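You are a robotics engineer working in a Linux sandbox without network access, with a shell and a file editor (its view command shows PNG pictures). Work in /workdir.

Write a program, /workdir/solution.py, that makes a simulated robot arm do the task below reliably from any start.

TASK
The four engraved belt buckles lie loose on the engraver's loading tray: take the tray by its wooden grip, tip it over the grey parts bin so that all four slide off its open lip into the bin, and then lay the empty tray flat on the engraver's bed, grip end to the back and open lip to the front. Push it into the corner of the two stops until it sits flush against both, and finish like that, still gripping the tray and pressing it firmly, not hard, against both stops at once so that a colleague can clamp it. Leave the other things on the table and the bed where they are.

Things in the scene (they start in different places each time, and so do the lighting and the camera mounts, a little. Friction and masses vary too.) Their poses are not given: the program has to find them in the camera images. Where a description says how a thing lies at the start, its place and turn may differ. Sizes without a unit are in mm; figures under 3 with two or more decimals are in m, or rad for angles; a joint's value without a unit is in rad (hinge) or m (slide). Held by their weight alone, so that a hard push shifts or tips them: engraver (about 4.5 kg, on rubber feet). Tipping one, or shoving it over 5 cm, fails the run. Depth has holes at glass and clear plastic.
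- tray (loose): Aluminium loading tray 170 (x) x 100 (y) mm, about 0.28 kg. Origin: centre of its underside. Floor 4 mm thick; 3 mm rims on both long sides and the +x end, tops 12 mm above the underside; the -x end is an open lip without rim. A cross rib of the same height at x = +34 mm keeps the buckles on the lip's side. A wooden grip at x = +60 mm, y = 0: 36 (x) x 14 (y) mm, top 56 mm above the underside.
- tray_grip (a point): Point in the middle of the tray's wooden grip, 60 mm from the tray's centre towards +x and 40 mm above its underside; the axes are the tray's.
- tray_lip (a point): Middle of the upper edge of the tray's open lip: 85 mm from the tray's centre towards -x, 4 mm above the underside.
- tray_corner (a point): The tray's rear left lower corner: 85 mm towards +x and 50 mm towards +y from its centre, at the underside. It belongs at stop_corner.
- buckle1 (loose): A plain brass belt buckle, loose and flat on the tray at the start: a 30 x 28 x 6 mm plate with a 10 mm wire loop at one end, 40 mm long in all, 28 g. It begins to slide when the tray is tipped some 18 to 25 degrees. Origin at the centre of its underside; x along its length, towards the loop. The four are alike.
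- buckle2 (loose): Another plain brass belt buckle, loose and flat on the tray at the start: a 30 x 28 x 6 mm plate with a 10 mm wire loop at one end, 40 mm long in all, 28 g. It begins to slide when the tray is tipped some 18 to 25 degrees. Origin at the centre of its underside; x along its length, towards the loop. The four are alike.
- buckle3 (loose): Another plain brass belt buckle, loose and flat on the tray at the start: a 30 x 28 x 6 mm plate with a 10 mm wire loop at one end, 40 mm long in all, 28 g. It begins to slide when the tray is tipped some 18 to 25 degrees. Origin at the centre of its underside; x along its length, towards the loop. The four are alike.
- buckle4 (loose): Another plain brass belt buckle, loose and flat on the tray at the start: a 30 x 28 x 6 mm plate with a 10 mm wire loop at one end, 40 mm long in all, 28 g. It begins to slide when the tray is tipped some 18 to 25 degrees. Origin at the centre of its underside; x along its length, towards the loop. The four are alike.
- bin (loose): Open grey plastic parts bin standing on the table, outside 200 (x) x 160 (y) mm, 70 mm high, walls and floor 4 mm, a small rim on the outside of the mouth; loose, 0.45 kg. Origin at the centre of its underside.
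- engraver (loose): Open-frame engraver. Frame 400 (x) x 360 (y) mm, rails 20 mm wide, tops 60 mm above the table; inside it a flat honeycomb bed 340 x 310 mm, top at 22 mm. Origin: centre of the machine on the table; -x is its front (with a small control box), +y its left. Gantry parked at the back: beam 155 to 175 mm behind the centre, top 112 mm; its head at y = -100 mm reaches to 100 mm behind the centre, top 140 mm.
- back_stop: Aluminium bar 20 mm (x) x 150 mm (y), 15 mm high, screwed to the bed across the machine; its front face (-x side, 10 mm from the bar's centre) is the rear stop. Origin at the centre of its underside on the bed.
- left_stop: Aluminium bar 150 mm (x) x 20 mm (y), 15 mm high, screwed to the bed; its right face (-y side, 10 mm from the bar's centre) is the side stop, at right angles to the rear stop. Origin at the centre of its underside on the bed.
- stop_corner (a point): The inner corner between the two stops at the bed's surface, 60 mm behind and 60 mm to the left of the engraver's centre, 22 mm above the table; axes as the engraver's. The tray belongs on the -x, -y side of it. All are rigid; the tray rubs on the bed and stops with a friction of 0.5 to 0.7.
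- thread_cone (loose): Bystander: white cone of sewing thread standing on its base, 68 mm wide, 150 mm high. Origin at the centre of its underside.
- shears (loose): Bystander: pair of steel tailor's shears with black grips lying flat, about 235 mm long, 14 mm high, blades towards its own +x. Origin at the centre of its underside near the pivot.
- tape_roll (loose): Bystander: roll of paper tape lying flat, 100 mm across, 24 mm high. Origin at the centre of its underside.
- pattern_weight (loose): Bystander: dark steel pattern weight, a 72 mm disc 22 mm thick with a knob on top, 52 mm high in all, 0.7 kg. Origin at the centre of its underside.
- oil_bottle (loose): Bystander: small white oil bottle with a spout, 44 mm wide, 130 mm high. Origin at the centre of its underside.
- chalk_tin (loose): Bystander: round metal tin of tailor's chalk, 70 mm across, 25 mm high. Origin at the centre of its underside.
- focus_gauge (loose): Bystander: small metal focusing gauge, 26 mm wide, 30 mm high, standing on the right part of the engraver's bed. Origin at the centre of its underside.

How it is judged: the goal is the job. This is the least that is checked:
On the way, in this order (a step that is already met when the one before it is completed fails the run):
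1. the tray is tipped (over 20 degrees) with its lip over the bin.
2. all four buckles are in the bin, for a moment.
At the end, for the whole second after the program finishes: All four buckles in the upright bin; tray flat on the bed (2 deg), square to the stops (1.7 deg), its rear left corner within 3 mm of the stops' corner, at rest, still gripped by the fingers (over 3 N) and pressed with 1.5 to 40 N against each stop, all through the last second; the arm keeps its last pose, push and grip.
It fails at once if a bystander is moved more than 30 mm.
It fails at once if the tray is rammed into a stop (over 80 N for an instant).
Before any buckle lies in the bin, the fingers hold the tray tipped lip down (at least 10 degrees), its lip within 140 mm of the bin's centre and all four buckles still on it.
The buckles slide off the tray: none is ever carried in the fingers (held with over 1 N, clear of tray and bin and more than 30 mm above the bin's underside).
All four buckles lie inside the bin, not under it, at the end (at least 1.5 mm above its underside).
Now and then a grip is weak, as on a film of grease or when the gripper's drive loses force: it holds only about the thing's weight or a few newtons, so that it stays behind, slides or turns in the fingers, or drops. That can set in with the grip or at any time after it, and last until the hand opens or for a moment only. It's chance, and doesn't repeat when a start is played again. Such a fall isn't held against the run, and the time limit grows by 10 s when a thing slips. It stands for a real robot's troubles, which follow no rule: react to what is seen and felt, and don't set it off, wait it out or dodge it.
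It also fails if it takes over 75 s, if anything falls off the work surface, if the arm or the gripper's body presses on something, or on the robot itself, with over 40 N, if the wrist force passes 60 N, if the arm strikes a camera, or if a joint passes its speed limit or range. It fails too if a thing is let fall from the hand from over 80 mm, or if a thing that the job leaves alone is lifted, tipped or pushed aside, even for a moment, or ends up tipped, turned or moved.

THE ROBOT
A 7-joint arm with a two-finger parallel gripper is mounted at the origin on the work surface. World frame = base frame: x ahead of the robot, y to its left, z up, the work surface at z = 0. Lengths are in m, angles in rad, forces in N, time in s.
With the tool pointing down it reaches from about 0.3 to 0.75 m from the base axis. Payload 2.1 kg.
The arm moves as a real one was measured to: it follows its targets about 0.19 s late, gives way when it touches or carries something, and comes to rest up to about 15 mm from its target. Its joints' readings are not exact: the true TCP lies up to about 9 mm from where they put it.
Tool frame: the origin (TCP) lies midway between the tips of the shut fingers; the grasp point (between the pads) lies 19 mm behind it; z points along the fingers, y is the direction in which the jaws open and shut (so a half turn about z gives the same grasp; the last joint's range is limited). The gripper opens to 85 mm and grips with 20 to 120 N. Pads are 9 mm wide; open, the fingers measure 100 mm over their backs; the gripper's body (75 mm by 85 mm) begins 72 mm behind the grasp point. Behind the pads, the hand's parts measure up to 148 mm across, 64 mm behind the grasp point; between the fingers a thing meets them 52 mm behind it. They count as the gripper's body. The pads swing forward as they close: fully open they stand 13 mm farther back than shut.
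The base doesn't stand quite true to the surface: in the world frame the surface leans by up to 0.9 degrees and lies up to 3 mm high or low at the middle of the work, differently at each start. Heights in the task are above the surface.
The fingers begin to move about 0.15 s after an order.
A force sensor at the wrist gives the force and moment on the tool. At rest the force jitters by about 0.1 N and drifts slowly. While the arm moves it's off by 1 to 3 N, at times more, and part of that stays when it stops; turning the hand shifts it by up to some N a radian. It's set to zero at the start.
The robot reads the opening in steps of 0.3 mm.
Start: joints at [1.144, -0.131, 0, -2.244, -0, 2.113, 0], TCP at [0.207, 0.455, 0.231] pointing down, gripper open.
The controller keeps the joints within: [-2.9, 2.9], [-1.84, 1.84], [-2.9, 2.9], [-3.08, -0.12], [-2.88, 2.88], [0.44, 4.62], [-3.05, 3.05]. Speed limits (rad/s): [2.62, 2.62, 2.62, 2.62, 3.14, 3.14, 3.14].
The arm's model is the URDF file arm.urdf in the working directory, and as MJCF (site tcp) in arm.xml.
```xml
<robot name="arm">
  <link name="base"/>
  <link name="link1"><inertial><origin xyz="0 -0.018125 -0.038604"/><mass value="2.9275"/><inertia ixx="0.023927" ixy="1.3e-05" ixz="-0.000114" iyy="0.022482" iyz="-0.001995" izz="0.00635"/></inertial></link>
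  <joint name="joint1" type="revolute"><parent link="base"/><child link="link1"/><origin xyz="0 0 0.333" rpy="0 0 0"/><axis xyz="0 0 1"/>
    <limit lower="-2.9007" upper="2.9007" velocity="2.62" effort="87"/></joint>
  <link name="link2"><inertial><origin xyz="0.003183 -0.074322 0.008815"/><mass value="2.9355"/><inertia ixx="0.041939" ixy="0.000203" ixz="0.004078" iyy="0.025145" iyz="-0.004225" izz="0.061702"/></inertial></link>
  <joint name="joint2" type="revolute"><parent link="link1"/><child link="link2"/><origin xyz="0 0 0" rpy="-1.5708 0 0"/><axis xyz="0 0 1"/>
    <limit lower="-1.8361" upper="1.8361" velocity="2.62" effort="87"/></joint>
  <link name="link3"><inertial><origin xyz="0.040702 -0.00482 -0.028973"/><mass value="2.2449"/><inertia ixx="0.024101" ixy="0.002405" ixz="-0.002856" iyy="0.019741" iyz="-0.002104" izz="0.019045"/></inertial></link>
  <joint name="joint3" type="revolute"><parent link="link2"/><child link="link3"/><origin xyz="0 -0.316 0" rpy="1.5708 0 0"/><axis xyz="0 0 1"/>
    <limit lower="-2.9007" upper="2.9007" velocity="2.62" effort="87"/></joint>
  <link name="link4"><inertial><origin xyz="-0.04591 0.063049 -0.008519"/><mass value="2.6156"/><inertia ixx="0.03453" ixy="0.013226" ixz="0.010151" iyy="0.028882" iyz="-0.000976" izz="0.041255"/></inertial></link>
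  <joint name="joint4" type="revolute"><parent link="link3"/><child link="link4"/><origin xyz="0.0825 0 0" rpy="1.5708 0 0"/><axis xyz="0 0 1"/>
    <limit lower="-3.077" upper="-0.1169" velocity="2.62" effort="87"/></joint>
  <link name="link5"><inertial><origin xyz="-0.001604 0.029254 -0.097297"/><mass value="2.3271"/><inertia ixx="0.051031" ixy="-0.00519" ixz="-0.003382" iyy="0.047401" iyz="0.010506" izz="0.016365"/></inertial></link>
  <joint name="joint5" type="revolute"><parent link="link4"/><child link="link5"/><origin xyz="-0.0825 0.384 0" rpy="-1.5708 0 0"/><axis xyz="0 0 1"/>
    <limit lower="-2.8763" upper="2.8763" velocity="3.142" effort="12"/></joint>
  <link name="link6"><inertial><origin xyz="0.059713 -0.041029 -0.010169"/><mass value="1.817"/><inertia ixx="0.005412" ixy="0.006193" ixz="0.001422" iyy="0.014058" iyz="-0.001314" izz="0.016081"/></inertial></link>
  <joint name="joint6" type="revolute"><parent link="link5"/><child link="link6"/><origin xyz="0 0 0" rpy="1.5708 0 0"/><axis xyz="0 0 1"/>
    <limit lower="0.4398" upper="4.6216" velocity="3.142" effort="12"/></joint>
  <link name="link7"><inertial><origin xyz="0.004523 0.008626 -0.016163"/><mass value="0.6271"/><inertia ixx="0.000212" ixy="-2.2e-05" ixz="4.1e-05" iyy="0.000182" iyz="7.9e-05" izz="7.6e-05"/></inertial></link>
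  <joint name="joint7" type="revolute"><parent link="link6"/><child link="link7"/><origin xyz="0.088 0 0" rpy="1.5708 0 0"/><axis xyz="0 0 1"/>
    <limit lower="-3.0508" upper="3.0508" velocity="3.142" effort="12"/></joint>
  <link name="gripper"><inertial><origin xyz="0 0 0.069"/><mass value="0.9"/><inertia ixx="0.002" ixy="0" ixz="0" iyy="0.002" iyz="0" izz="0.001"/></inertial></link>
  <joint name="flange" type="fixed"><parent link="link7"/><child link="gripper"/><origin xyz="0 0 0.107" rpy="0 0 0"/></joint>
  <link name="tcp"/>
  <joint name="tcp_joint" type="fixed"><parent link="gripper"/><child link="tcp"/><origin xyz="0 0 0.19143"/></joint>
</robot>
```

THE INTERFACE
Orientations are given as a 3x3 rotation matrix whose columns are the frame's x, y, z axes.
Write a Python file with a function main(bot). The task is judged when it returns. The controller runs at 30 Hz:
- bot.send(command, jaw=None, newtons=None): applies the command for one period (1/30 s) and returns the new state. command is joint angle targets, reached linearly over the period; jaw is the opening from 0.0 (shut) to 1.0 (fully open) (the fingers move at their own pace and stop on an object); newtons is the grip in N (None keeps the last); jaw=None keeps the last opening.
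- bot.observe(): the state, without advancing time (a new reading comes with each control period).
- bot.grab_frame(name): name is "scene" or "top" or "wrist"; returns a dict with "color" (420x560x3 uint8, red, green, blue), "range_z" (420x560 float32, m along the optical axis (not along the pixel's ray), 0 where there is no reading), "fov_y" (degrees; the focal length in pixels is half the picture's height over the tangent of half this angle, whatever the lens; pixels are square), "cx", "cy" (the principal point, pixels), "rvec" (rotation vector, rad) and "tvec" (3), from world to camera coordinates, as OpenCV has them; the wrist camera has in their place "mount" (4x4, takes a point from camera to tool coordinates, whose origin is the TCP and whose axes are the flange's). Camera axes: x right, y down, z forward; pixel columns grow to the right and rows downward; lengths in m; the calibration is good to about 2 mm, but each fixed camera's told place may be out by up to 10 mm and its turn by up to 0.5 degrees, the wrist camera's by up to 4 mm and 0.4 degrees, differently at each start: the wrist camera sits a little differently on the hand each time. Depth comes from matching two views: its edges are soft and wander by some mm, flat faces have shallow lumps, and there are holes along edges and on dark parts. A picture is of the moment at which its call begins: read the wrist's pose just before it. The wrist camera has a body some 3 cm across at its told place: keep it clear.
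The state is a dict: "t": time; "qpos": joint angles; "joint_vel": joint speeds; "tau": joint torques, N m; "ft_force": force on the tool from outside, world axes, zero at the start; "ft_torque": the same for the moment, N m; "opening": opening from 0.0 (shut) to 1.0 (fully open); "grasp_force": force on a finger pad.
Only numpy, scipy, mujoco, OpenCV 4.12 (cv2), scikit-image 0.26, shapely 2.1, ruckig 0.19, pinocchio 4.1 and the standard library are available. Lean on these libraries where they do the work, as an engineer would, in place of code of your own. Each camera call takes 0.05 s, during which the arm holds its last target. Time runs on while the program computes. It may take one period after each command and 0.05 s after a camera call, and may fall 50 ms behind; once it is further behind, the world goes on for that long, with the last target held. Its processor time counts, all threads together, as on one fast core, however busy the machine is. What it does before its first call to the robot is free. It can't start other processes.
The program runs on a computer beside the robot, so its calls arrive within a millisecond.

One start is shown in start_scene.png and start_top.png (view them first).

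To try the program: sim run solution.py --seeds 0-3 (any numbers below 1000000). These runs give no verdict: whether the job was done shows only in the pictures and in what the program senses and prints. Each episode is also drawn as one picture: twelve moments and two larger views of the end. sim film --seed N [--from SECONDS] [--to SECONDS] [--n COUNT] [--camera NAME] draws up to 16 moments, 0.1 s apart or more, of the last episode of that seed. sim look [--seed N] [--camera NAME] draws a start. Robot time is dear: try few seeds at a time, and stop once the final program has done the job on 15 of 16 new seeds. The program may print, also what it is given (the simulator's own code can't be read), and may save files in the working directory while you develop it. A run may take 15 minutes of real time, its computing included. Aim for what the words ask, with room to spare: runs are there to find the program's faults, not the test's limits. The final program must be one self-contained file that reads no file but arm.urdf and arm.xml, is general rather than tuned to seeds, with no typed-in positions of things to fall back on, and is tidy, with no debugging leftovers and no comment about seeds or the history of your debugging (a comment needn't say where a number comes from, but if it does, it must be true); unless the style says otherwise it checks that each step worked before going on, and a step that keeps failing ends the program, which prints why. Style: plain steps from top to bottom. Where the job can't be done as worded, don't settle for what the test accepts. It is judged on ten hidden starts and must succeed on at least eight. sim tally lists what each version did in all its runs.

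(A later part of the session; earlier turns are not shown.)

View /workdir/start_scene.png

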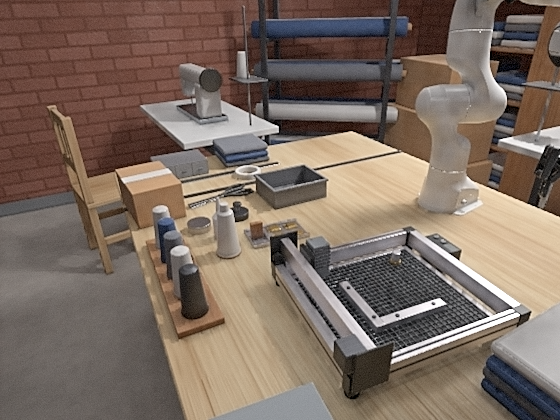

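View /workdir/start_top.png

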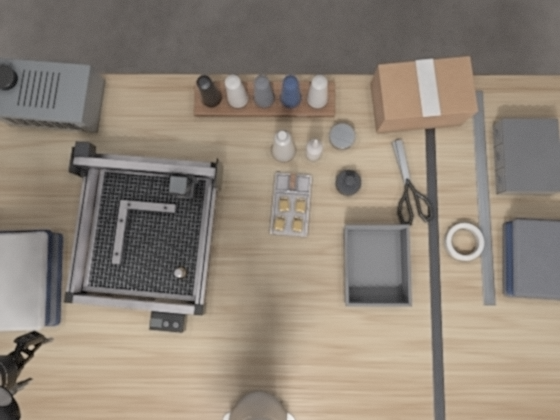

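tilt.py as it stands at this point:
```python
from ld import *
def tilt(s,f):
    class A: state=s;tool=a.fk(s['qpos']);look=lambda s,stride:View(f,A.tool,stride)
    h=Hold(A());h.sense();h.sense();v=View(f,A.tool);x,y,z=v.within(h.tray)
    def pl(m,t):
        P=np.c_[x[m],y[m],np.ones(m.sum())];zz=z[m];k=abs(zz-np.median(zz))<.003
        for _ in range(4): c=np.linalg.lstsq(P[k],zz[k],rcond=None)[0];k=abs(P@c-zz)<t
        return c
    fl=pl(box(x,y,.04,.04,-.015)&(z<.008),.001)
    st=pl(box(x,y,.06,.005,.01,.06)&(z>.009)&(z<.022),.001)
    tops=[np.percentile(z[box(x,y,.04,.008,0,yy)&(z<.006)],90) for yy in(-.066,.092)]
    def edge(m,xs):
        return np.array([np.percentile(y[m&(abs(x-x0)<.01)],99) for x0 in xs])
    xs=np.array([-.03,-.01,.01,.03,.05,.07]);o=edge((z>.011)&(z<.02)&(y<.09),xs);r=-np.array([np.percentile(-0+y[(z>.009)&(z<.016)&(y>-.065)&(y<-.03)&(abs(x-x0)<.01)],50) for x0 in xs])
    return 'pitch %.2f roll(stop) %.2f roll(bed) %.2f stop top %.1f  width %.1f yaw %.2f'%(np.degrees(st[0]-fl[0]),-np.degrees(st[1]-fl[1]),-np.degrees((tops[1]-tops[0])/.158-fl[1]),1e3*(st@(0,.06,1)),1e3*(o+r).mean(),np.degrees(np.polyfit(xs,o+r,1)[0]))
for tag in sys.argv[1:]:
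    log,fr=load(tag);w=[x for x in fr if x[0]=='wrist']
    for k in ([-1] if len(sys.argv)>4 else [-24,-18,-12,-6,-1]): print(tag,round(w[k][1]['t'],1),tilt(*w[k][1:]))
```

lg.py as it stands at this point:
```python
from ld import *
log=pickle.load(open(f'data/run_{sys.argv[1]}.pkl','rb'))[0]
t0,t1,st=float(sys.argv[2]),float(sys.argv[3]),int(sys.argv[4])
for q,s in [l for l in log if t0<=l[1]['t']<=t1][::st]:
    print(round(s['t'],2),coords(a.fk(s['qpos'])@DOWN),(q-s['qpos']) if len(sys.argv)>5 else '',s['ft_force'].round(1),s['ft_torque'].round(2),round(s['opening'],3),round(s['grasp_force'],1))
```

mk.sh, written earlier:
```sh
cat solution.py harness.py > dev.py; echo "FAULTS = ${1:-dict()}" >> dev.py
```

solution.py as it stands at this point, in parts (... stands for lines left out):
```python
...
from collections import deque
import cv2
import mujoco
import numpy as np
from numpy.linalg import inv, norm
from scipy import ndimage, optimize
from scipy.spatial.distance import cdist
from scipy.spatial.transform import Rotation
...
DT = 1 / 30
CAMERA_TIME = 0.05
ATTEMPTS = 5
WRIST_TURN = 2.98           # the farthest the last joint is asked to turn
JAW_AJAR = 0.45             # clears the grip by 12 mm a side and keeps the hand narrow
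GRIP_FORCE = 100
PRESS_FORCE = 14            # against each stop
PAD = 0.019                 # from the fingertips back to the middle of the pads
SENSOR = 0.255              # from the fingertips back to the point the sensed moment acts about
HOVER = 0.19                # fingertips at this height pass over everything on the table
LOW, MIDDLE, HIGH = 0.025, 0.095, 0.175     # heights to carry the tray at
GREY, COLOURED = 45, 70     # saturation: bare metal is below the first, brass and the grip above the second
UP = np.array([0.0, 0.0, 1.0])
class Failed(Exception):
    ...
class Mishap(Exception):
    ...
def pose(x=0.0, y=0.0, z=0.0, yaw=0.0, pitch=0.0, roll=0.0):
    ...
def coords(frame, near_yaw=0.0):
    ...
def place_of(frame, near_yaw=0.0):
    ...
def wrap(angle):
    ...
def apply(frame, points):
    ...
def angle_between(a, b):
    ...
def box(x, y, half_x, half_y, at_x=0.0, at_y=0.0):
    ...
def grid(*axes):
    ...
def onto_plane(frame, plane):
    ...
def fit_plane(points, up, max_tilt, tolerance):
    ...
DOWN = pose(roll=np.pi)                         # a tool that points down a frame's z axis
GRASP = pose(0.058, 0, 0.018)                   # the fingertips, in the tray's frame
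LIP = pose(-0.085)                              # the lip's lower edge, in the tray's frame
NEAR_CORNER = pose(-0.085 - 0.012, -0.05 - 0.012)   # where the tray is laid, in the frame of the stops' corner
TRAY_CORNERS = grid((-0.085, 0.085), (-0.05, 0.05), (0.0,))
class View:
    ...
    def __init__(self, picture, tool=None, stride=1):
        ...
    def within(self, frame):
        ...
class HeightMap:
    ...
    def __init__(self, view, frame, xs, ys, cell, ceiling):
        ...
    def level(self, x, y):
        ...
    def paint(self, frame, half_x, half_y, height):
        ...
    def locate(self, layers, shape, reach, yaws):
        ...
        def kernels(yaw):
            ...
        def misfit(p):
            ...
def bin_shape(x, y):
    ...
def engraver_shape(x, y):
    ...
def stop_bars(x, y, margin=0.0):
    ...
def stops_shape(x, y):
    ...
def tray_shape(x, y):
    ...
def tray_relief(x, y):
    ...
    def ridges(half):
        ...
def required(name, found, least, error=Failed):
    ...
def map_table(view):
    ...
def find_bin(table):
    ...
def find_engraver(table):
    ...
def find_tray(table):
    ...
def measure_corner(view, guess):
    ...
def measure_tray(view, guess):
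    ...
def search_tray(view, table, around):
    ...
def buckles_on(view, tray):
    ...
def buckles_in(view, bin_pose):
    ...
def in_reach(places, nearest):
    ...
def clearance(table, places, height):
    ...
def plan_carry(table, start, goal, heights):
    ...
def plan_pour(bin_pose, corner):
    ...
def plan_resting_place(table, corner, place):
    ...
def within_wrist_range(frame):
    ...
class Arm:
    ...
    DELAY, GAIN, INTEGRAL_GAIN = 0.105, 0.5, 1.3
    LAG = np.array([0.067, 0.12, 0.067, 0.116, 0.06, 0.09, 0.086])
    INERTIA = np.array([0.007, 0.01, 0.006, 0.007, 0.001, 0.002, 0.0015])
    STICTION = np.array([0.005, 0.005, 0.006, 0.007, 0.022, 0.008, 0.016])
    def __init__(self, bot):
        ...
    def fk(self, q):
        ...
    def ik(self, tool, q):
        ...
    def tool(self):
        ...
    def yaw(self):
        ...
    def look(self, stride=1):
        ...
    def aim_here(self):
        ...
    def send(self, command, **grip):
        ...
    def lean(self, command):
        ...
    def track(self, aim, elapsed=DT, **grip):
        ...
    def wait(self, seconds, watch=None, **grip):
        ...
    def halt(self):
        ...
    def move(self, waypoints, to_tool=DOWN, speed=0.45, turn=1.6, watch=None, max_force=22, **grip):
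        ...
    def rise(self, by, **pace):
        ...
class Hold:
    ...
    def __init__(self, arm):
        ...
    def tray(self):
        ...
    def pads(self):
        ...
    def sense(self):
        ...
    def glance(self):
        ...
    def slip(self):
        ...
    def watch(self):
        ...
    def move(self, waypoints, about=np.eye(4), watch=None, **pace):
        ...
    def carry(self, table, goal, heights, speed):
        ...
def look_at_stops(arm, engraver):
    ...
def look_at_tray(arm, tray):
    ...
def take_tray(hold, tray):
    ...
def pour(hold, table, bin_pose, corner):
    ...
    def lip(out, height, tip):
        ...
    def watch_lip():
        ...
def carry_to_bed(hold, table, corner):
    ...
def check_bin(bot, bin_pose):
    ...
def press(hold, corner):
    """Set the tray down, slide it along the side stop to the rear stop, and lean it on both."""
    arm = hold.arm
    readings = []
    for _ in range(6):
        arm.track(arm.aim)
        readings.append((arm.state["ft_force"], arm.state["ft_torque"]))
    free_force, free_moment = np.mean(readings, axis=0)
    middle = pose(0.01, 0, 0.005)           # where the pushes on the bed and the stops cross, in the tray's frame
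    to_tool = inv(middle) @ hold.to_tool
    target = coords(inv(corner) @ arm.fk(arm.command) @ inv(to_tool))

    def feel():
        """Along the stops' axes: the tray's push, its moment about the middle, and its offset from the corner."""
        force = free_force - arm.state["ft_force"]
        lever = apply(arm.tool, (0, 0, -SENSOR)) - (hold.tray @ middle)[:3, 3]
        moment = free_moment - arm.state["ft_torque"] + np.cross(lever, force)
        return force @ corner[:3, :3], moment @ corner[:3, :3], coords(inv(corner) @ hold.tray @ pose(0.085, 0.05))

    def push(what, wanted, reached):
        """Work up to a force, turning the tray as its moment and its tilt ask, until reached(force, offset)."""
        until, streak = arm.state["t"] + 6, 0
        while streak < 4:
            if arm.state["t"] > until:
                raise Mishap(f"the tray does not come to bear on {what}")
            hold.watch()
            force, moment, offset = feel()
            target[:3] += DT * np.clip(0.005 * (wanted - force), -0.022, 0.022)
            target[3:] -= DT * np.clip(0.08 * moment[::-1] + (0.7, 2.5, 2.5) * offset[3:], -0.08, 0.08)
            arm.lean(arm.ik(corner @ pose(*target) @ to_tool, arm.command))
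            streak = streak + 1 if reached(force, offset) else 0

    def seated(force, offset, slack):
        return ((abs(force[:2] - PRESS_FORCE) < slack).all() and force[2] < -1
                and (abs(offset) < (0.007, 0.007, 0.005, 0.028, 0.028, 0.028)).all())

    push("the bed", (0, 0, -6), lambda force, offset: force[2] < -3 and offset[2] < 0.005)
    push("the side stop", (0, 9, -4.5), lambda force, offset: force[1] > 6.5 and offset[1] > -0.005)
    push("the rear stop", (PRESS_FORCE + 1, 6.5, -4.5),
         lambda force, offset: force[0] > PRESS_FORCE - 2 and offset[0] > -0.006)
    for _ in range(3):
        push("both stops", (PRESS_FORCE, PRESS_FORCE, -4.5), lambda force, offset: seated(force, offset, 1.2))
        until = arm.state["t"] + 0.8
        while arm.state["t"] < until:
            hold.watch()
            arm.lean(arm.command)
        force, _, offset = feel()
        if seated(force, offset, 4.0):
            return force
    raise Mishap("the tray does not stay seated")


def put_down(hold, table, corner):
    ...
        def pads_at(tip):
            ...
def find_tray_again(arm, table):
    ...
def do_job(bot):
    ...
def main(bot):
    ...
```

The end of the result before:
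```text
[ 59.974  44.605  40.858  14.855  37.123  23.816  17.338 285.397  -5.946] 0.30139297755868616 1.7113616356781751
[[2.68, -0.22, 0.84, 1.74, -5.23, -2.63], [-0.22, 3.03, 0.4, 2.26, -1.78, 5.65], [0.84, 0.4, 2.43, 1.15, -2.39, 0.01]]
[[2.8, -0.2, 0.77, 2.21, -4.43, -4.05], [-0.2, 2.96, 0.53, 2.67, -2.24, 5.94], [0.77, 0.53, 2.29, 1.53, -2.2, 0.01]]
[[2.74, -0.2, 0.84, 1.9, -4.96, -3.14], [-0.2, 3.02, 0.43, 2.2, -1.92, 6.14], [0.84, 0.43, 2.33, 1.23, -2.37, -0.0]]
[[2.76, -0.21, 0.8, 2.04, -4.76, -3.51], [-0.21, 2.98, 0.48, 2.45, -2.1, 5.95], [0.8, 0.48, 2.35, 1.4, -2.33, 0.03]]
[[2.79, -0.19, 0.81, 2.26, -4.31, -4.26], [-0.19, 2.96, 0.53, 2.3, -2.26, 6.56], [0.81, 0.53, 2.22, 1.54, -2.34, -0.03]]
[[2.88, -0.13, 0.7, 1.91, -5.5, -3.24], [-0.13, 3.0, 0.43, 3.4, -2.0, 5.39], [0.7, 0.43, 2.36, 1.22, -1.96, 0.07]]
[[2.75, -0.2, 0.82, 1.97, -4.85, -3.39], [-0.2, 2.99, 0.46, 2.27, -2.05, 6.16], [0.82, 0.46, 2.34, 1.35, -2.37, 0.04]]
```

```bash
cd /workdir; python - <<'E'
s=open('solution.py').read()
s=s.replace("""    target = coords(inv(corner) @ arm.fk(arm.command) @ inv(to_tool))
""","""    target = coords(inv(corner) @ arm.fk(arm.command) @ inv(to_tool))
    load = np.zeros(3)
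""")
s=s.replace("""            target[3:] -= DT * np.clip(0.08 * moment[::-1] + (0.7, 2.5, 2.5) * offset[3:], -0.08, 0.08)
            arm.lean(arm.ik(corner @ pose(*target) @ to_tool, arm.command))
""","""            target[3:] -= DT * np.clip(0.08 * moment[::-1] + (0.7, 3.5, 3.5) * offset[3:], -0.1, 0.1)
            # A sideways push bends the wrist back, which would tip the tray onto its corner.
            load[:] += 0.25 * (force.clip(0, PRESS_FORCE) - load)
            brace = 0, 0, 0, 0, -0.005 * load[0], 0.0035 * load[1]
            arm.lean(arm.ik(corner @ pose(*(target + brace)) @ to_tool, arm.command))
""")
s=s.replace("(0.007, 0.007, 0.005, 0.028, 0.028, 0.028)","(0.009, 0.007, 0.005, 0.028, 0.02, 0.02)").replace("offset[0] > -0.006","offset[0] > -0.008")
open('solution.py','w').write(s)
E
sh mk.sh '{96688:("pour",0.,99,.162,True),76491:("pour",1.6,99,.162,True),88199:("carry_to_bed",1.,99,.162,True),56833:("press",3.,99,.162,True)}'; sim run dev.py --seeds 0,1,2,9 | grep -v required; python tilt.py 88199 96688 56833 76491
```

```text
seed 0: ran (46.96 s, 1.51 s of it while the program computed)
  peaks (forces smoothed over 0.04 s; joint_speed as a share of its limit): {'wrist_N': 19.46, 'joint_speed': 0.68}
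  printed:
    tag 88199 fault ('carry_to_bed', 1.0, 99, 0.162, True)
       4.6 measure_tray (array([ 0.543, -0.106,  0.007, -1.336, -0.012,  0.007]), np.float64(0.6))
       4.6 buckles_on 4.3
       6.0 measure_tray (array([ 0.541, -0.105,  0.006, -1.32 , -0.01 ,  0.009]), np.float64(0.59))
       8.2 take_tray [ 0.061  0.     0.021 -0.    -0.     0.002]
       8.2 plan_carry [[0.542, -0.103, 0.032, -1.323], [0.437, -0.085, 0.033, 0.916], [0.355, -0.107, 0.033, 1.375]]
       16.6 buckles_on 0.0
       17.9 pour [0.06  0.    0.022 0.    0.035 0.008]
       17.9 plan_carry [[0.339, -0.173, 0.103, 1.363], [0.4, 0.066, 0.104, 0.626], [0.461, 0.304, 0.106, -0.111]]
    At 19.3 s the tray has turned 49 degrees and slid 8 mm in the fingers.
       19.6 plan_resting_place (array([0.464, 0.105, 0.65 ]), array([0.464, 0.   , 0.008, 0.65 , 0.   , 0.   ]))
       24.3 put_down [0.049 0.    0.04  0.001 0.969 0.002]
       26.4 measure_tray (array([ 0.474, -0.001,  0.009,  0.627, -0.02 , -0.022]), np.float64(0.52))
       26.4 measure_tray (array([ 0.474, -0.001,  0.009,  0.637, -0.019, -0.021]), np.float64(0.54))
       27.6 measure_tray (array([ 0.471,  0.001,  0.008,  0.647, -0.018, -0.02 ]), np.float64(0.6))
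       27.6 buckles_on 0.0
       28.9 measure_tray (array([ 0.469,  0.002,  0.007,  0.647, -0.019, -0.017]), np.float64(0.61))
       31.1 take_tray [ 0.06  -0.     0.021  0.    -0.002 -0.002]
       31.1 plan_carry [[0.468, 0.001, 0.103, 0.648], [0.447, 0.102, 0.104, 0.39], [0.461, 0.304, 0.106, -0.111]]
       35.4 carry_to_bed [0.06  0.    0.021 0.    0.003 0.005]
       35.4 buckles_in 3.5
       45.1 press (array([13.9, 13.4, -4.6]), array([-2.9 ,  0.54,  0.1 , -0.51,  0.1 , -0.42]))
    Done: pressing with 13.9 N on the rear stop and 13.4 N on the side stop.
seed 1: ran (43.63 s, 2.49 s of it while the program computed)
  peaks (forces smoothed over 0.04 s; joint_speed as a share of its limit): {'wrist_N': 19.12, 'joint_speed': 0.69}
  printed:
    tag 96688 fault ('pour', 0.0, 99, 0.162, True)
       4.8 measure_tray (array([ 0.541, -0.129,  0.004, -1.158, -0.02 , -0.005]), np.float64(0.6))
       4.8 buckles_on 4.35
       6.0 measure_tray (array([ 0.539, -0.128,  0.003, -1.143, -0.019, -0.004]), np.float64(0.59))
       8.3 take_tray [ 0.061  0.     0.021 -0.    -0.001  0.003]
       8.3 plan_carry [[0.54, -0.125, 0.029, -1.149], [0.462, -0.129, 0.03, 1.166], [0.405, -0.183, 0.03, 1.648]]
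    At 9.0 s the tray has turned 7 degrees and slid 1 mm in the fingers.
       9.3 plan_resting_place (array([ 0.543, -0.136, -1.143]), array([ 0.543, -0.136,  0.004, -1.143,  0.   ,  0.   ]))
       10.9 put_down [0.058 0.    0.023 0.001 0.137 0.006]
       13.1 measure_tray (array([ 0.544, -0.145,  0.004, -1.173, -0.021, -0.01 ]), np.float64(0.5))
       13.1 measure_tray (array([ 0.544, -0.145,  0.004, -1.17 , -0.022, -0.012]), np.float64(0.49))
       13.1 measure_tray (array([ 0.589, -0.252,  0.004,  1.95 , -0.005,  0.012]), np.float64(0.27))
       14.4 measure_tray (array([ 0.542, -0.143,  0.004, -1.173, -0.016, -0.007]), np.float64(0.59))
       14.4 buckles_on 4.27
       15.7 measure_tray (array([ 0.541, -0.14 ,  0.003, -1.16 , -0.017, -0.007]), np.float64(0.58))
       18.0 take_tray [ 0.061  0.     0.021 -0.    -0.001  0.001]
       18.0 plan_carry [[0.541, -0.137, 0.029, -1.164], [0.377, -0.146, 0.031, 1.267], [0.405, -0.183, 0.03, 1.648]]
       26.7 buckles_on 0.0
       27.9 pour [0.06  0.    0.022 0.    0.045 0.002]
       27.9 plan_carry [[0.413, -0.238, 0.1, 1.64], [0.412, 0.033, 0.101, 0.82], [0.411, 0.304, 0.103, -0.0]]
       32.2 carry_to_bed [0.06  0.    0.022 0.    0.045 0.004]
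       32.2 buckles_in 4.21
       41.2 press (array([14. , 12.9, -4.9]), array([-2.23,  2.68, -0.34, -0.82,  0.19, -0.16]))
    Done: pressing with 14.0 N on the rear stop and 12.9 N on the side stop.
seed 2: ran (68.18 s, 2.57 s of it while the program computed)
  peaks (forces smoothed over 0.04 s; joint_speed as a share of its limit): {'wrist_N': 19.1, 'joint_speed': 0.66}
  printed:
    tag 56833 fault ('press', 3.0, 99, 0.162, True)
       4.1 measure_tray (array([ 0.563, -0.001,  0.004,  0.326, -0.024, -0.001]), np.float64(0.59))
       4.1 buckles_on 4.54
       5.4 measure_tray (array([ 0.562, -0.   ,  0.003,  0.326, -0.022, -0.003]), np.float64(0.59))
       7.7 take_tray [ 0.061  0.     0.021 -0.    -0.003  0.001]
       7.7 plan_carry [[0.56, -0.001, 0.029, 0.326], [0.349, -0.127, 0.026, 1.212], [0.339, -0.155, 0.026, 1.431]]
    At 8.2 s the tray has turned 0 degrees and slid 15 mm in the fingers.
       8.5 plan_resting_place (array([ 0.562, -0.002,  0.324]), array([ 0.562, -0.002,  0.004,  0.324,  0.   ,  0.   ]))
       10.0 put_down [0.064 0.    0.046 0.    0.012 0.004]
       12.1 measure_tray (array([ 0.565, -0.003,  0.004,  0.315, -0.022, -0.002]), np.float64(0.5))
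       12.1 measure_tray (array([ 0.565, -0.003,  0.004,  0.323, -0.02 , -0.002]), np.float64(0.51))
       12.1 measure_tray (array([ 0.519,  0.155,  0.051, -3.034,  0.909, -0.487]), 0.0)
       13.3 measure_tray (array([ 0.564, -0.001,  0.004,  0.323, -0.022, -0.002]), np.float64(0.58))
       13.3 buckles_on 4.36
       14.6 measure_tray (array([ 0.562,  0.   ,  0.003,  0.312, -0.022, -0.002]), np.float64(0.6))
       16.9 take_tray [ 0.061 -0.     0.021 -0.     0.    -0.002]
       16.9 plan_carry [[0.561, -0.002, 0.029, 0.322], [0.463, -0.092, 0.027, 0.403], [0.339, -0.155, 0.026, 1.431]]
    At 18.9 s the tray has turned 7 degrees and slid 5 mm in the fingers.
       19.2 plan_resting_place (array([ 0.383, -0.124,  1.033]), array([ 0.383, -0.124,  0.002,  1.033,  0.   ,  0.   ]))
       20.7 put_down [0.058 0.    0.026 0.    0.126 0.   ]
       22.9 measure_tray (array([ 0.386, -0.126,  0.003,  1.015, -0.009, -0.018]), np.float64(0.5))
       22.9 measure_tray (array([ 0.386, -0.126,  0.003,  1.019, -0.008, -0.013]), np.float64(0.5))
       22.9 measure_tray (array([ 0.386, -0.125,  0.003,  1.018, -0.01 , -0.015]), np.float64(0.5))
       22.9 measure_tray (array([ 0.448, -0.025,  0.006, -2.13 ,  0.04 ,  0.012]), np.float64(0.22))
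       24.3 measure_tray (array([ 0.384, -0.124,  0.002,  1.019, -0.007, -0.012]), np.float64(0.61))
       24.3 buckles_on 4.66
       25.6 measure_tray (array([ 0.384, -0.121,  0.002,  1.029, -0.011, -0.012]), np.float64(0.6))
       27.9 take_tray [ 0.059 -0.     0.02  -0.     0.002 -0.002]
       27.9 plan_carry [[0.384, -0.122, 0.027, 1.025], [0.376, -0.121, 0.027, 1.145], [0.339, -0.155, 0.026, 1.431]]
       34.0 buckles_on 0.0
       35.3 pour [ 0.057 -0.     0.021 -0.     0.035 -0.004]
       35.3 plan_carry [[0.331, -0.208, 0.095, 1.419], [0.388, 0.05, 0.099, 0.668], [0.446, 0.308, 0.102, -0.084]]
       39.5 carry_to_bed [ 0.057 -0.     0.021 -0.     0.034 -0.004]
       39.5 buckles_in 4.21
    At 46.7 s the tray has turned 1 degrees and slid 7 mm in the fingers.
       47.0 plan_resting_place (array([ 0.455,  0.321, -0.113]), array([ 0.446,  0.308,  0.027, -0.084, -0.025,  0.016]))
       48.6 put_down [ 0.066 -0.     0.02  -0.     0.024 -0.004]
       50.7 measure_tray (array([ 0.57 ,  0.3  ,  0.027,  3.015, -0.05 , -0.025]), np.float64(0.23))
       50.7 measure_tray (array([ 0.454,  0.314,  0.028, -0.106, -0.026,  0.019]), np.float64(0.47))
       50.7 measure_tray (array([ 0.57 ,  0.3  ,  0.027,  3.011, -0.046, -0.011]), np.float64(0.25))
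       50.7 measure_tray (array([ 0.454,  0.314,  0.028, -0.115, -0.026,  0.016]), np.float64(0.46))
       52.2 measure_tray (array([ 0.452,  0.315,  0.028, -0.106, -0.025,  0.018]), np.float64(0.49))
       52.2 buckles_on 0.0
       53.5 measure_tray (array([ 0.449,  0.315,  0.028, -0.106, -0.024,  0.019]), np.float64(0.49))
       55.8 take_tray [ 0.061  0.     0.022 -0.    -0.005  0.001]
       56.7 carry_to_bed [ 0.061 -0.     0.022  0.    -0.003 -0.001]
       56.7 buckles_in 4.21
       66.3 press (array([13.9, 13.4, -4.8]), array([-2.82,  0.39,  0.1 , -0.67,  0.04, -0.25]))
    Done: pressing with 13.9 N on the rear stop and 13.4 N on the side stop.
seed 9: ran (41.22 s, 1.32 s of it while the program computed)
  peaks (forces smoothed over 0.04 s; joint_speed as a share of its limit): {'wrist_N': 19.63, 'joint_speed': 0.66}
  printed:
    tag 76491 fault ('pour', 1.6, 99, 0.162, True)
       4.5 measure_tray (array([ 0.515, -0.135,  0.003, -0.08 , -0.003, -0.018]), np.float64(0.6))
       4.5 buckles_on 4.28
       5.8 measure_tray (array([ 0.514, -0.134,  0.003, -0.08 , -0.004, -0.018]), np.float64(0.59))
       8.1 take_tray [ 0.062 -0.     0.021  0.    -0.001 -0.001]
       8.1 plan_carry [[0.511, -0.133, 0.028, -0.081], [0.383, -0.059, 0.029, 1.403], [0.392, -0.119, 0.029, 1.655]]
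    At 10.1 s the tray has turned 7 degrees and slid 2 mm in the fingers.
       10.4 plan_resting_place (array([ 0.39 , -0.063,  1.267]), array([ 0.39 , -0.063,  0.004,  1.267,  0.   ,  0.   ]))
       12.0 put_down [0.059 0.    0.023 0.    0.136 0.001]
       14.1 measure_tray (array([ 0.389, -0.068,  0.005,  1.271,  0.014, -0.01 ]), np.float64(0.54))
       14.1 measure_tray (array([ 0.389, -0.068,  0.005,  1.273,  0.015, -0.009]), np.float64(0.54))
       15.3 measure_tray (array([ 0.388, -0.067,  0.005,  1.282,  0.019, -0.009]), np.float64(0.62))
       15.3 buckles_on 4.28
       16.6 measure_tray (array([ 0.386, -0.064,  0.005,  1.282,  0.014, -0.01 ]), np.float64(0.61))
       18.8 take_tray [ 0.059 -0.     0.02  -0.     0.    -0.005]
       18.8 plan_carry [[0.387, -0.064, 0.029, 1.283], [0.399, -0.101, 0.029, 1.708], [0.392, -0.119, 0.029, 1.655]]
       25.2 buckles_on 0.0
       26.4 pour [ 0.057 -0.     0.021 -0.     0.034 -0.001]
       26.4 plan_carry [[0.398, -0.172, 0.1, 1.648], [0.456, 0.038, 0.098, 0.824], [0.515, 0.248, 0.095, 0.0]]
       30.5 carry_to_bed [ 0.058 -0.     0.021 -0.     0.034 -0.001]
       30.5 buckles_in 4.57
       39.6 press (array([13.4, 14.2, -4.8]), array([-1.96,  0.38,  0.52, -0.08,  0.06, -0.13]))
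    Done: pressing with 13.4 N on the rear stop and 14.2 N on the side stop.
seed 0 drawn, picture: /workdir/pics/film_25_0.png
seed 1 drawn, picture: /workdir/pics/film_25_1.png
seed 2 drawn, picture: /workdir/pics/film_25_2.png
seed 9 drawn, picture: /workdir/pics/film_25_9.png
4 run
88199 44.9 pitch 0.08 roll(stop) -0.89 roll(bed) -0.71 stop top 15.1  width 117.0 yaw -0.42
96688 40.9 pitch 0.15 roll(stop) 0.61 roll(bed) -0.27 stop top 14.9  width 116.8 yaw 0.09
56833 66.2 pitch 0.10 roll(stop) -0.54 roll(bed) -0.52 stop top 15.1  width 117.4 yaw 0.24
76491 39.5 pitch 0.14 roll(stop) -0.60 roll(bed) -0.51 stop top 15.0  width 117.6 yaw -0.09
```

```bash
cd /workdir; python lg.py 56833 7.2 9 3;  python lg.py 56833 18.2 20.2 3; python lg.py 88199 18.6 24.5 6; sim film --seed 0 --from 18.8 --to 25 --n 16
```

```text
7.2 [ 0.618  0.019  0.025  0.325 -0.025 -0.001]  [-0.1 -0.4  0.2] [ 0.01  0.   -0.02] 0.235 0.0
7.3 [ 0.618  0.019  0.025  0.325 -0.025 -0.001]  [-0.1 -0.3  0.3] [ 0.02  0.01 -0.01] 0.179 0.0
7.4 [ 0.618  0.019  0.025  0.326 -0.025 -0.002]  [-2.9 -0.2  2.5] [-0.15  0.67 -0.01] 0.138 67.0
7.5 [ 0.618  0.019  0.025  0.325 -0.025 -0.003]  [-1.8 -0.2  3.9] [-0.07  0.42  0.01] 0.127 98.0
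7.6 [ 0.618  0.019  0.025  0.325 -0.025 -0.003]  [-1.7 -0.1  3.7] [-0.07  0.33  0.02] 0.127 98.0
7.8 [ 0.618  0.019  0.025  0.326 -0.024 -0.003]  [ 0.6 -0.   0.7] [-0.05 -0.28 -0.01] 0.157 19.0
7.9 [ 0.618  0.019  0.025  0.326 -0.025 -0.003]  [-1.7 -0.2 -1.7] [-0.05  0.25 -0.01] 0.157 18.7
8.05 [ 0.622  0.019  0.029  0.326 -0.031 -0.007]  [-1.   0.6 -1. ] [ 0.21  0.24 -0.01] 0.157 16.6
8.15 [ 0.624  0.019  0.036  0.325 -0.027 -0.007]  [ 0.  -0.7 -0.9] [ 0.07  0.02 -0.04] 0.157 13.9
8.3 [ 0.622  0.019  0.046  0.324 -0.013 -0.003]  [-0.1  0.2 -0.7] [ 0.04 -0.06  0.  ] 0.149 18.4
8.4 [ 0.621  0.019  0.05   0.324 -0.011 -0.002]  [ 0.1 -0.2 -1.1] [-0.   -0.02 -0.01] 0.149 18.4
8.55 [ 0.621  0.019  0.05   0.324 -0.01  -0.002]  [ 0.2 -0.3  0.4] [ 0.02 -0.09 -0.  ] 0.149 19.7
8.65 [ 0.621  0.019  0.05   0.324 -0.01  -0.002]  [ 0.3 -0.3  0.5] [-0.   -0.08  0.01] 0.149 19.7
8.75 [ 0.621  0.019  0.05   0.324 -0.01  -0.002]  [ 0.3 -0.2 -0.6] [ 0.02 -0.15 -0.01] 0.149 19.7
8.85 [ 0.621  0.018  0.05   0.324 -0.009 -0.002]  [ 0.9  0.1 -2.1] [ 0.13 -0.33 -0.02] 0.149 19.6
8.95 [ 0.621  0.018  0.051  0.324 -0.007 -0.002]  [ 0.7  0.  -2.5] [ 0.11 -0.3  -0.02] 0.149 19.5
18.21 [ 0.569 -0.032  0.041  0.357  0.016 -0.002]  [ 1.1 -1.3 -5.1] [ 0.08 -0.37  0.01] 0.127 97.8
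18.31 [ 0.549 -0.05   0.04   0.371  0.019 -0.001]  [ 0.4 -0.5 -3.9] [ 0.   -0.28 -0.  ] 0.127 97.8
18.46 [ 0.525 -0.067  0.041  0.406  0.019  0.002]  [-0.5 -0.9 -4.3] [-0.08 -0.26  0.01] 0.127 97.8
18.56 [ 0.515 -0.069  0.042  0.445  0.018  0.003]  [-0.  -0.7 -4.8] [-0.05 -0.34  0.  ] 0.127 97.8
18.71 [ 0.497 -0.065  0.043  0.567  0.014  0.008]  [ 0.8  0.9 -3.9] [ 0.25 -0.47  0.01] 0.127 97.8
18.81 [ 0.48  -0.064  0.043  0.662  0.013  0.012]  [ 1.6  1.9 -0.8] [ 0.26  0.2  -0.13] 0.123 102.2
18.96 [ 0.446 -0.069  0.043  0.877  0.008  0.014]  [ 1.6  3.1 -0.9] [ 0.19 -0.21 -0.01] 0.123 102.0
19.06 [ 0.424 -0.075  0.044  0.978  0.006  0.013]  [-2.1 -0.3 -1.8] [-0.05 -0.01  0.05] 0.123 101.8
19.16 [ 0.411 -0.078  0.045  1.034  0.004  0.01 ]  [-1.9 -0.1 -2.3] [-0.04  0.02  0.07] 0.123 101.8
19.31 [ 0.411 -0.076  0.046  1.049  0.003  0.007]  [ 0.8 -0.1 -3.5] [ 0.13 -0.28 -0.01] 0.123 101.7
19.41 [ 0.411 -0.076  0.046  1.05   0.003  0.007]  [ 0.2 -0.2 -4. ] [ 0.13 -0.22 -0.  ] 0.123 101.6
19.51 [ 0.41  -0.076  0.045  1.047  0.003  0.007]  [ 0.6 -0.1 -3.5] [ 0.08 -0.27  0.06] 0.123 101.7
19.61 [ 0.41  -0.076  0.045  1.04   0.002  0.004]  [ 0.5 -0.2 -3. ] [ 0.01 -0.32  0.09] 0.123 101.8
19.71 [ 0.411 -0.076  0.045  1.036  0.001  0.001]  [ 0.7  0.2 -2.2] [ 0.07 -0.36  0.08] 0.123 101.8
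19.81 [ 0.411 -0.076  0.044  1.037  0.    -0.001]  [ 0.1  0.7 -0.3] [-0.05 -0.06 -0.01] 0.123 102.0
19.91 [ 0.412 -0.075  0.041  1.037 -0.001 -0.004]  [-1.1  1.   1.2] [-0.15  0.14 -0.01] 0.123 102.2
20.01 [ 0.414 -0.074  0.039  1.034 -0.003 -0.009]  [-1.  -0.1  1.7] [-0.4   0.38 -0.07] 0.123 102.3
20.11 [ 0.415 -0.073  0.036  1.034 -0.004 -0.01 ]  [-0.2  1.4  2.6] [-0.3   0.32 -0.12] 0.123 102.4
18.6 [ 0.354 -0.114  0.124  1.363  0.033  0.011]  [-0.7 -0.  -2.5] [ 0.12 -0.07  0.  ] 0.127 97.9
18.85 [ 0.362 -0.091  0.125  1.273  0.037  0.004]  [-1.7  0.2 -3.5] [ 0.01  0.03 -0.  ] 0.127 97.9
19.1 [ 0.398 -0.016  0.131  1.023  0.031 -0.021]  [-0.5 -1.  -1.6] [-0.01  0.   -0.02] 0.161 5.4
19.35 [ 0.434  0.068  0.133  0.752  0.016 -0.013]  [ 1.5  0.  -4.1] [ 0.16 -0.19 -0.02] 0.161 4.2
19.55 [ 0.448  0.093  0.13   0.644  0.022 -0.006]  [ 2.1  0.8 -1.4] [ 0.11 -0.33  0.03] 0.161 4.8
19.9 [0.452 0.097 0.137 0.641 0.021 0.   ]  [-0.9 -0.8 -4.3] [ 0.05 -0.05 -0.01] 0.161 3.5
20.15 [ 0.455  0.099  0.189  0.643  0.029 -0.002]  [ 1.5 -1.3 -1.6] [ 0.09 -0.17 -0.  ] 0.161 3.4
20.4 [ 0.446  0.095  0.228  0.636  0.033 -0.   ]  [ 0.2 -0.4 -1. ] [ 0.01 -0.01 -0.01] 0.161 3.4
20.65 [0.443 0.095 0.227 0.636 0.039 0.007]  [ 1.2  0.5 -3.3] [ 0.17 -0.18 -0.01] 0.161 3.4
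20.9 [0.447 0.058 0.226 0.637 0.038 0.007]  [ 1.1  0.2 -4. ] [ 0.11 -0.16 -0.  ] 0.161 3.4
21.15 [0.45  0.001 0.228 0.646 0.017 0.01 ]  [ 1.5 -1.5 -2.4] [-0.22 -0.12 -0.01] 0.161 3.4
21.35 [ 0.448 -0.013  0.23   0.647  0.008  0.008]  [ 0.7 -0.9 -2.4] [-0.1  -0.08 -0.01] 0.161 3.4
21.55 [ 0.446 -0.009  0.225  0.657  0.011  0.007]  [ 0.2  1.  -1.5] [ 0.06 -0.13 -0.  ] 0.161 3.4
21.75 [ 0.437 -0.014  0.202  0.647  0.014  0.008]  [ 0.7  1.  -2.1] [ 0.02 -0.06  0.01] 0.161 3.4
21.95 [ 0.431 -0.021  0.171  0.645  0.01   0.005]  [ 1.   0.2 -2.6] [-0.05 -0.04 -0.02] 0.161 3.4
22.15 [ 0.43  -0.024  0.147  0.648  0.006 -0.001]  [ 0.6 -0.3 -4.2] [-0.02 -0.02 -0.01] 0.161 3.4
22.35 [ 0.438 -0.019  0.14   0.65  -0.006 -0.007]  [ 0.  -0.1 -2.8] [-0.13  0.01 -0.01] 0.161 3.4
22.55 [ 0.454 -0.007  0.133  0.65  -0.011 -0.012]  [ 0.3 -0.2 -2.7] [ 0.04  0.05 -0.02] 0.161 3.2
22.75 [ 0.469  0.004  0.123  0.653 -0.009 -0.01 ]  [0.9 0.7 0.2] [ 0.21 -0.1  -0.03] 0.161 3.5
22.95 [ 0.484  0.016  0.106  0.656 -0.01  -0.008]  [ 0.1  1.  -1.3] [ 0.1  -0.1  -0.01] 0.161 3.0
23.15 [ 0.497  0.024  0.089  0.651 -0.009 -0.005]  [ 1.2  0.9 -0.8] [ 0.1  -0.14 -0.02] 0.161 3.0
23.35 [ 0.504  0.03   0.069  0.65  -0.004 -0.   ]  [ 1.1  0.3 -1.2] [ 0.03 -0.09 -0.02] 0.161 3.4
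23.55 [ 0.513  0.037  0.047  0.648 -0.006  0.001]  [ 1.2  0.1 -2.6] [-0.11  0.03 -0.03] 0.161 3.7
23.75 [ 0.517  0.039  0.044  0.648 -0.008 -0.   ]  [ 0.7  0.  -1.2] [ 0.02 -0.1  -0.03] 0.161 3.7
23.95 [ 0.517  0.039  0.043  0.648 -0.007 -0.   ]  [ 0.3 -0.5  1.6] [-0.09  0.14 -0.02] 0.161 4.1
24.15 [ 0.517  0.039  0.043  0.649 -0.007 -0.   ]  [ 0.8 -0.2  0.3] [ 0.02 -0.04  0.  ] 0.445 0.0
24.35 [ 0.517  0.04   0.043  0.65  -0.006 -0.   ]  [ 0.8 -0.3  0.3] [-0.01 -0.05  0.  ] 0.448 0.0
picture: /workdir/pics/part_0_0.png
```

View /workdir/pics/part_0_0.png

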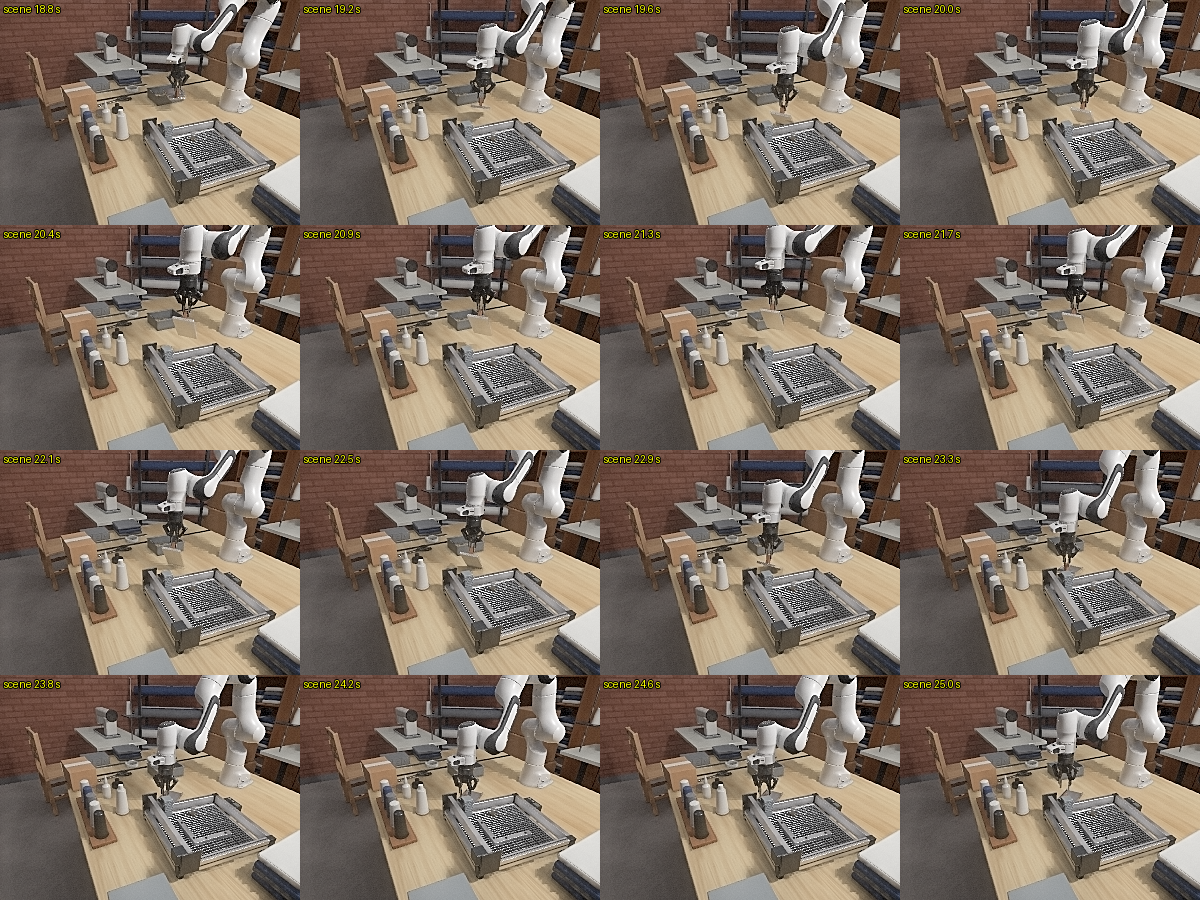

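```bash
cd /workdir; cat >> harness.py <<'E'
_hm = Hold.move
def _hm2(s, w, about=np.eye(4), *a, **k):
    if about is LIP: _B.mark("lip")
    return _hm(s, w, about, *a, **k)
Hold.move = _hm2
E
sh mk.sh '{100352:("lip",1.0,99,.162,True),75690:("lip",2.1,99,.162,True),88741:("lip",3.4,.5,.22,True),106045:("carry_to_bed",2.3,.5,.22,True)}'; sim run dev.py --seeds 3-6 | grep -v -e required -e plan_carry
```

```text
seed 3: ran (43.13 s, 1.38 s of it while the program computed)
  peaks (forces smoothed over 0.04 s; joint_speed as a share of its limit): {'wrist_N': 19.86, 'joint_speed': 0.71}
  printed:
    tag 100352 fault ('lip', 1.0, 99, 0.162, True)
       3.7 measure_tray (array([ 0.485, -0.005, -0.   ,  0.994, -0.018, -0.03 ]), np.float64(0.62))
       3.7 buckles_on 4.32
       4.9 measure_tray (array([ 0.483, -0.003, -0.   ,  0.994, -0.019, -0.033]), np.float64(0.61))
       7.3 take_tray [ 0.06  -0.     0.02   0.    -0.001 -0.004]
    At 10.8 s the tray has turned 41 degrees and slid 9 mm in the fingers.
       11.1 plan_resting_place (array([ 0.379, -0.183,  1.46 ]), array([ 0.379, -0.168, -0.001,  1.46 ,  0.   ,  0.   ]))
       13.2 put_down [0.046 0.    0.035 0.024 0.775 0.034]
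       15.4 measure_tray (array([ 0.379, -0.173, -0.002,  1.426,  0.003, -0.037]), np.float64(0.53))
       15.4 measure_tray (array([ 0.38 , -0.173, -0.002,  1.423,  0.004, -0.036]), np.float64(0.55))
       15.4 measure_tray (array([ 0.38 , -0.173, -0.002,  1.419,  0.003, -0.035]), np.float64(0.56))
       15.4 measure_tray (array([ 0.517, -0.024,  0.003,  1.374,  0.   , -0.035]), 0.0)
       16.7 measure_tray (array([ 0.378, -0.172, -0.002,  1.419,  0.002, -0.037]), np.float64(0.61))
       16.7 buckles_on 3.33
       18.0 measure_tray (array([ 0.377, -0.168, -0.002,  1.429, -0.   , -0.036]), np.float64(0.58))
       20.2 take_tray [ 0.058 -0.     0.02  -0.     0.003 -0.002]
       26.4 buckles_on 0.0
       27.6 pour [0.058 0.    0.02  0.    0.039 0.002]
       31.8 carry_to_bed [0.058 0.    0.02  0.    0.04  0.001]
       31.8 buckles_in 1.71
       41.3 press (array([14.1, 13.7, -4.9]), array([-2.88,  1.15,  0.97, -0.26,  0.13, -0.21]))
    Done: pressing with 14.1 N on the rear stop and 13.7 N on the side stop.
seed 4: ran (42.33 s, 1.77 s of it while the program computed)
  peaks (forces smoothed over 0.04 s; joint_speed as a share of its limit): {'wrist_N': 20.99, 'joint_speed': 0.67}
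  printed:
    tag 75690 fault ('lip', 2.1, 99, 0.162, True)
       4.2 measure_tray (array([ 0.524, -0.104,  0.   ,  0.072, -0.011, -0.017]), np.float64(0.62))
       4.2 buckles_on 4.46
       5.4 measure_tray (array([ 0.523, -0.104,  0.   ,  0.072, -0.01 , -0.019]), np.float64(0.58))
       7.7 take_tray [ 0.063  0.     0.02  -0.    -0.002  0.   ]
       15.0 buckles_on 0.0
    At 15.0 s the tray has turned 18 degrees and slid 2 mm in the fingers.
       15.3 plan_resting_place (array([ 0.379, -0.228,  1.614]), array([ 0.379, -0.168,  0.002,  1.614,  0.   ,  0.   ]))
       19.8 put_down [ 0.053 -0.     0.029 -0.001  0.662 -0.001]
       21.9 measure_tray (array([ 0.382, -0.169,  0.002,  1.599,  0.013, -0.008]), np.float64(0.56))
       21.9 measure_tray (array([ 0.382, -0.169,  0.002,  1.6  ,  0.013, -0.009]), np.float64(0.57))
       21.9 measure_tray (array([ 0.382, -0.169,  0.002,  1.599,  0.013, -0.011]), np.float64(0.57))
       21.9 measure_tray (array([ 0.381, -0.102,  0.002, -1.571, -0.015,  0.007]), np.float64(0.3))
       23.3 measure_tray (array([ 0.381, -0.167,  0.002,  1.599,  0.013, -0.008]), np.float64(0.63))
       23.3 buckles_on 0.0
       24.6 measure_tray (array([ 0.38 , -0.165,  0.003,  1.599,  0.011, -0.009]), np.float64(0.58))
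       26.8 take_tray [ 0.058 -0.     0.02  -0.     0.001 -0.004]
       31.4 carry_to_bed [ 0.058 -0.     0.02  -0.     0.003 -0.001]
       31.4 buckles_in 4.06
       40.1 press (array([15.1, 13.7, -6.7]), array([-3.26, -0.  ,  1.19, -0.77,  0.13, -0.38]))
    Done: pressing with 15.1 N on the rear stop and 13.7 N on the side stop.
seed 5: ran (51.07 s, 1.38 s of it while the program computed)
  peaks (forces smoothed over 0.04 s; joint_speed as a share of its limit): {'wrist_N': 22.06, 'joint_speed': 0.66}
  printed:
    tag 88741 fault ('lip', 3.4, 0.5, 0.22, True)
       5.6 measure_tray (array([ 0.626, -0.115, -0.002, -2.767,  0.014,  0.008]), np.float64(0.61))
       5.6 buckles_on 4.65
       7.0 measure_tray (array([ 0.624, -0.113, -0.002, -2.756,  0.015,  0.006]), np.float64(0.54))
       9.2 take_tray [0.059 0.    0.02  0.    0.004 0.   ]
    At 19.4 s the tray has left the fingers.
       20.2 put_down [ 0.079 -0.     0.076  0.004 -0.168 -0.027]
       22.3 measure_tray (array([ 0.347, -0.287,  0.04 ,  1.544, -0.496, -0.007]), np.float64(0.48))
       22.3 measure_tray (array([ 0.347, -0.287,  0.04 ,  1.546, -0.495, -0.006]), np.float64(0.48))
       22.3 measure_tray (array([ 0.348, -0.181,  0.087, -1.59 ,  0.345, -0.026]), np.float64(0.23))
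       22.3 measure_tray (array([ 0.348, -0.232,  0.067, -1.525,  0.757,  0.065]), np.float64(0.14))
       23.8 measure_tray (array([ 0.34 , -0.285,  0.034,  1.544, -0.488, -0.   ]), np.float64(0.47))
       23.8 buckles_on 1.58
       25.1 measure_tray (array([ 0.341, -0.283,  0.036,  1.544, -0.488, -0.001]), np.float64(0.53))
       27.3 take_tray [ 0.056 -0.     0.02  -0.     0.002 -0.001]
       34.5 buckles_on 0.0
       35.8 pour [0.056 0.    0.02  0.    0.018 0.   ]
       39.9 carry_to_bed [0.056 0.    0.02  0.    0.017 0.001]
       39.9 buckles_in 3.66
       49.2 press (array([13.7, 13.1, -5. ]), array([-3.03, -0.03,  1.67, -0.53,  0.17, -0.17]))
    Done: pressing with 13.7 N on the rear stop and 13.1 N on the side stop.
seed 6: ran (40.28 s, 1.57 s of it while the program computed)
  peaks (forces smoothed over 0.04 s; joint_speed as a share of its limit): {'wrist_N': 19.43, 'joint_speed': 0.68}
  printed:
    tag 106045 fault ('carry_to_bed', 2.3, 0.5, 0.22, True)
       5.0 measure_tray (array([ 0.602, -0.028,  0.01 ,  2.32 ,  0.012, -0.008]), np.float64(0.62))
       5.0 buckles_on 4.33
       6.2 measure_tray (array([ 0.601, -0.026,  0.01 ,  2.32 ,  0.009, -0.006]), np.float64(0.62))
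       8.5 take_tray [ 0.057 -0.     0.021 -0.     0.003 -0.004]
       15.7 buckles_on 0.0
       16.9 pour [0.057 0.    0.022 0.    0.035 0.003]
    At 19.6 s the tray has turned 11 degrees and slid 67 mm in the fingers.
       19.8 plan_resting_place (array([ 0.475,  0.312, -0.012]), array([ 0.477,  0.31 ,  0.032,  0.   , -0.017,  0.001]))
       21.4 put_down [ 0.063 -0.     0.098 -0.     0.041 -0.001]
       23.2 measure_tray (array([ 0.48 ,  0.307,  0.033,  0.   , -0.016, -0.002]), np.float64(0.49))
       23.2 measure_tray (array([ 0.479,  0.307,  0.033,  0.001, -0.016, -0.   ]), np.float64(0.49))
       23.2 measure_tray (array([ 0.479,  0.308,  0.033,  0.001, -0.016, -0.002]), np.float64(0.49))
       23.2 measure_tray (array([ 0.479,  0.307,  0.033, -0.001, -0.016, -0.003]), np.float64(0.51))
       24.5 measure_tray (array([ 0.478,  0.308,  0.033, -0.001, -0.015,  0.001]), np.float64(0.58))
       24.5 buckles_on 0.0
       25.8 measure_tray (array([ 0.475,  0.308,  0.032, -0.001, -0.014,  0.001]), np.float64(0.57))
       28.1 take_tray [ 0.062  0.     0.022 -0.    -0.002  0.002]
       29.0 carry_to_bed [0.062 0.    0.022 0.    0.004 0.004]
       29.0 buckles_in 3.26
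       38.1 press (array([13.9, 13.2, -4.8]), array([-3.02,  0.97, -0.28, -0.65,  0.17, -0.39]))
    Done: pressing with 13.9 N on the rear stop and 13.2 N on the side stop.
seed 3 drawn, picture: /workdir/pics/film_29_3.png
seed 4 drawn, picture: /workdir/pics/film_29_4.png
seed 5 drawn, picture: /workdir/pics/film_29_5.png
seed 6 drawn, picture: /workdir/pics/film_29_6.png
4 run
```

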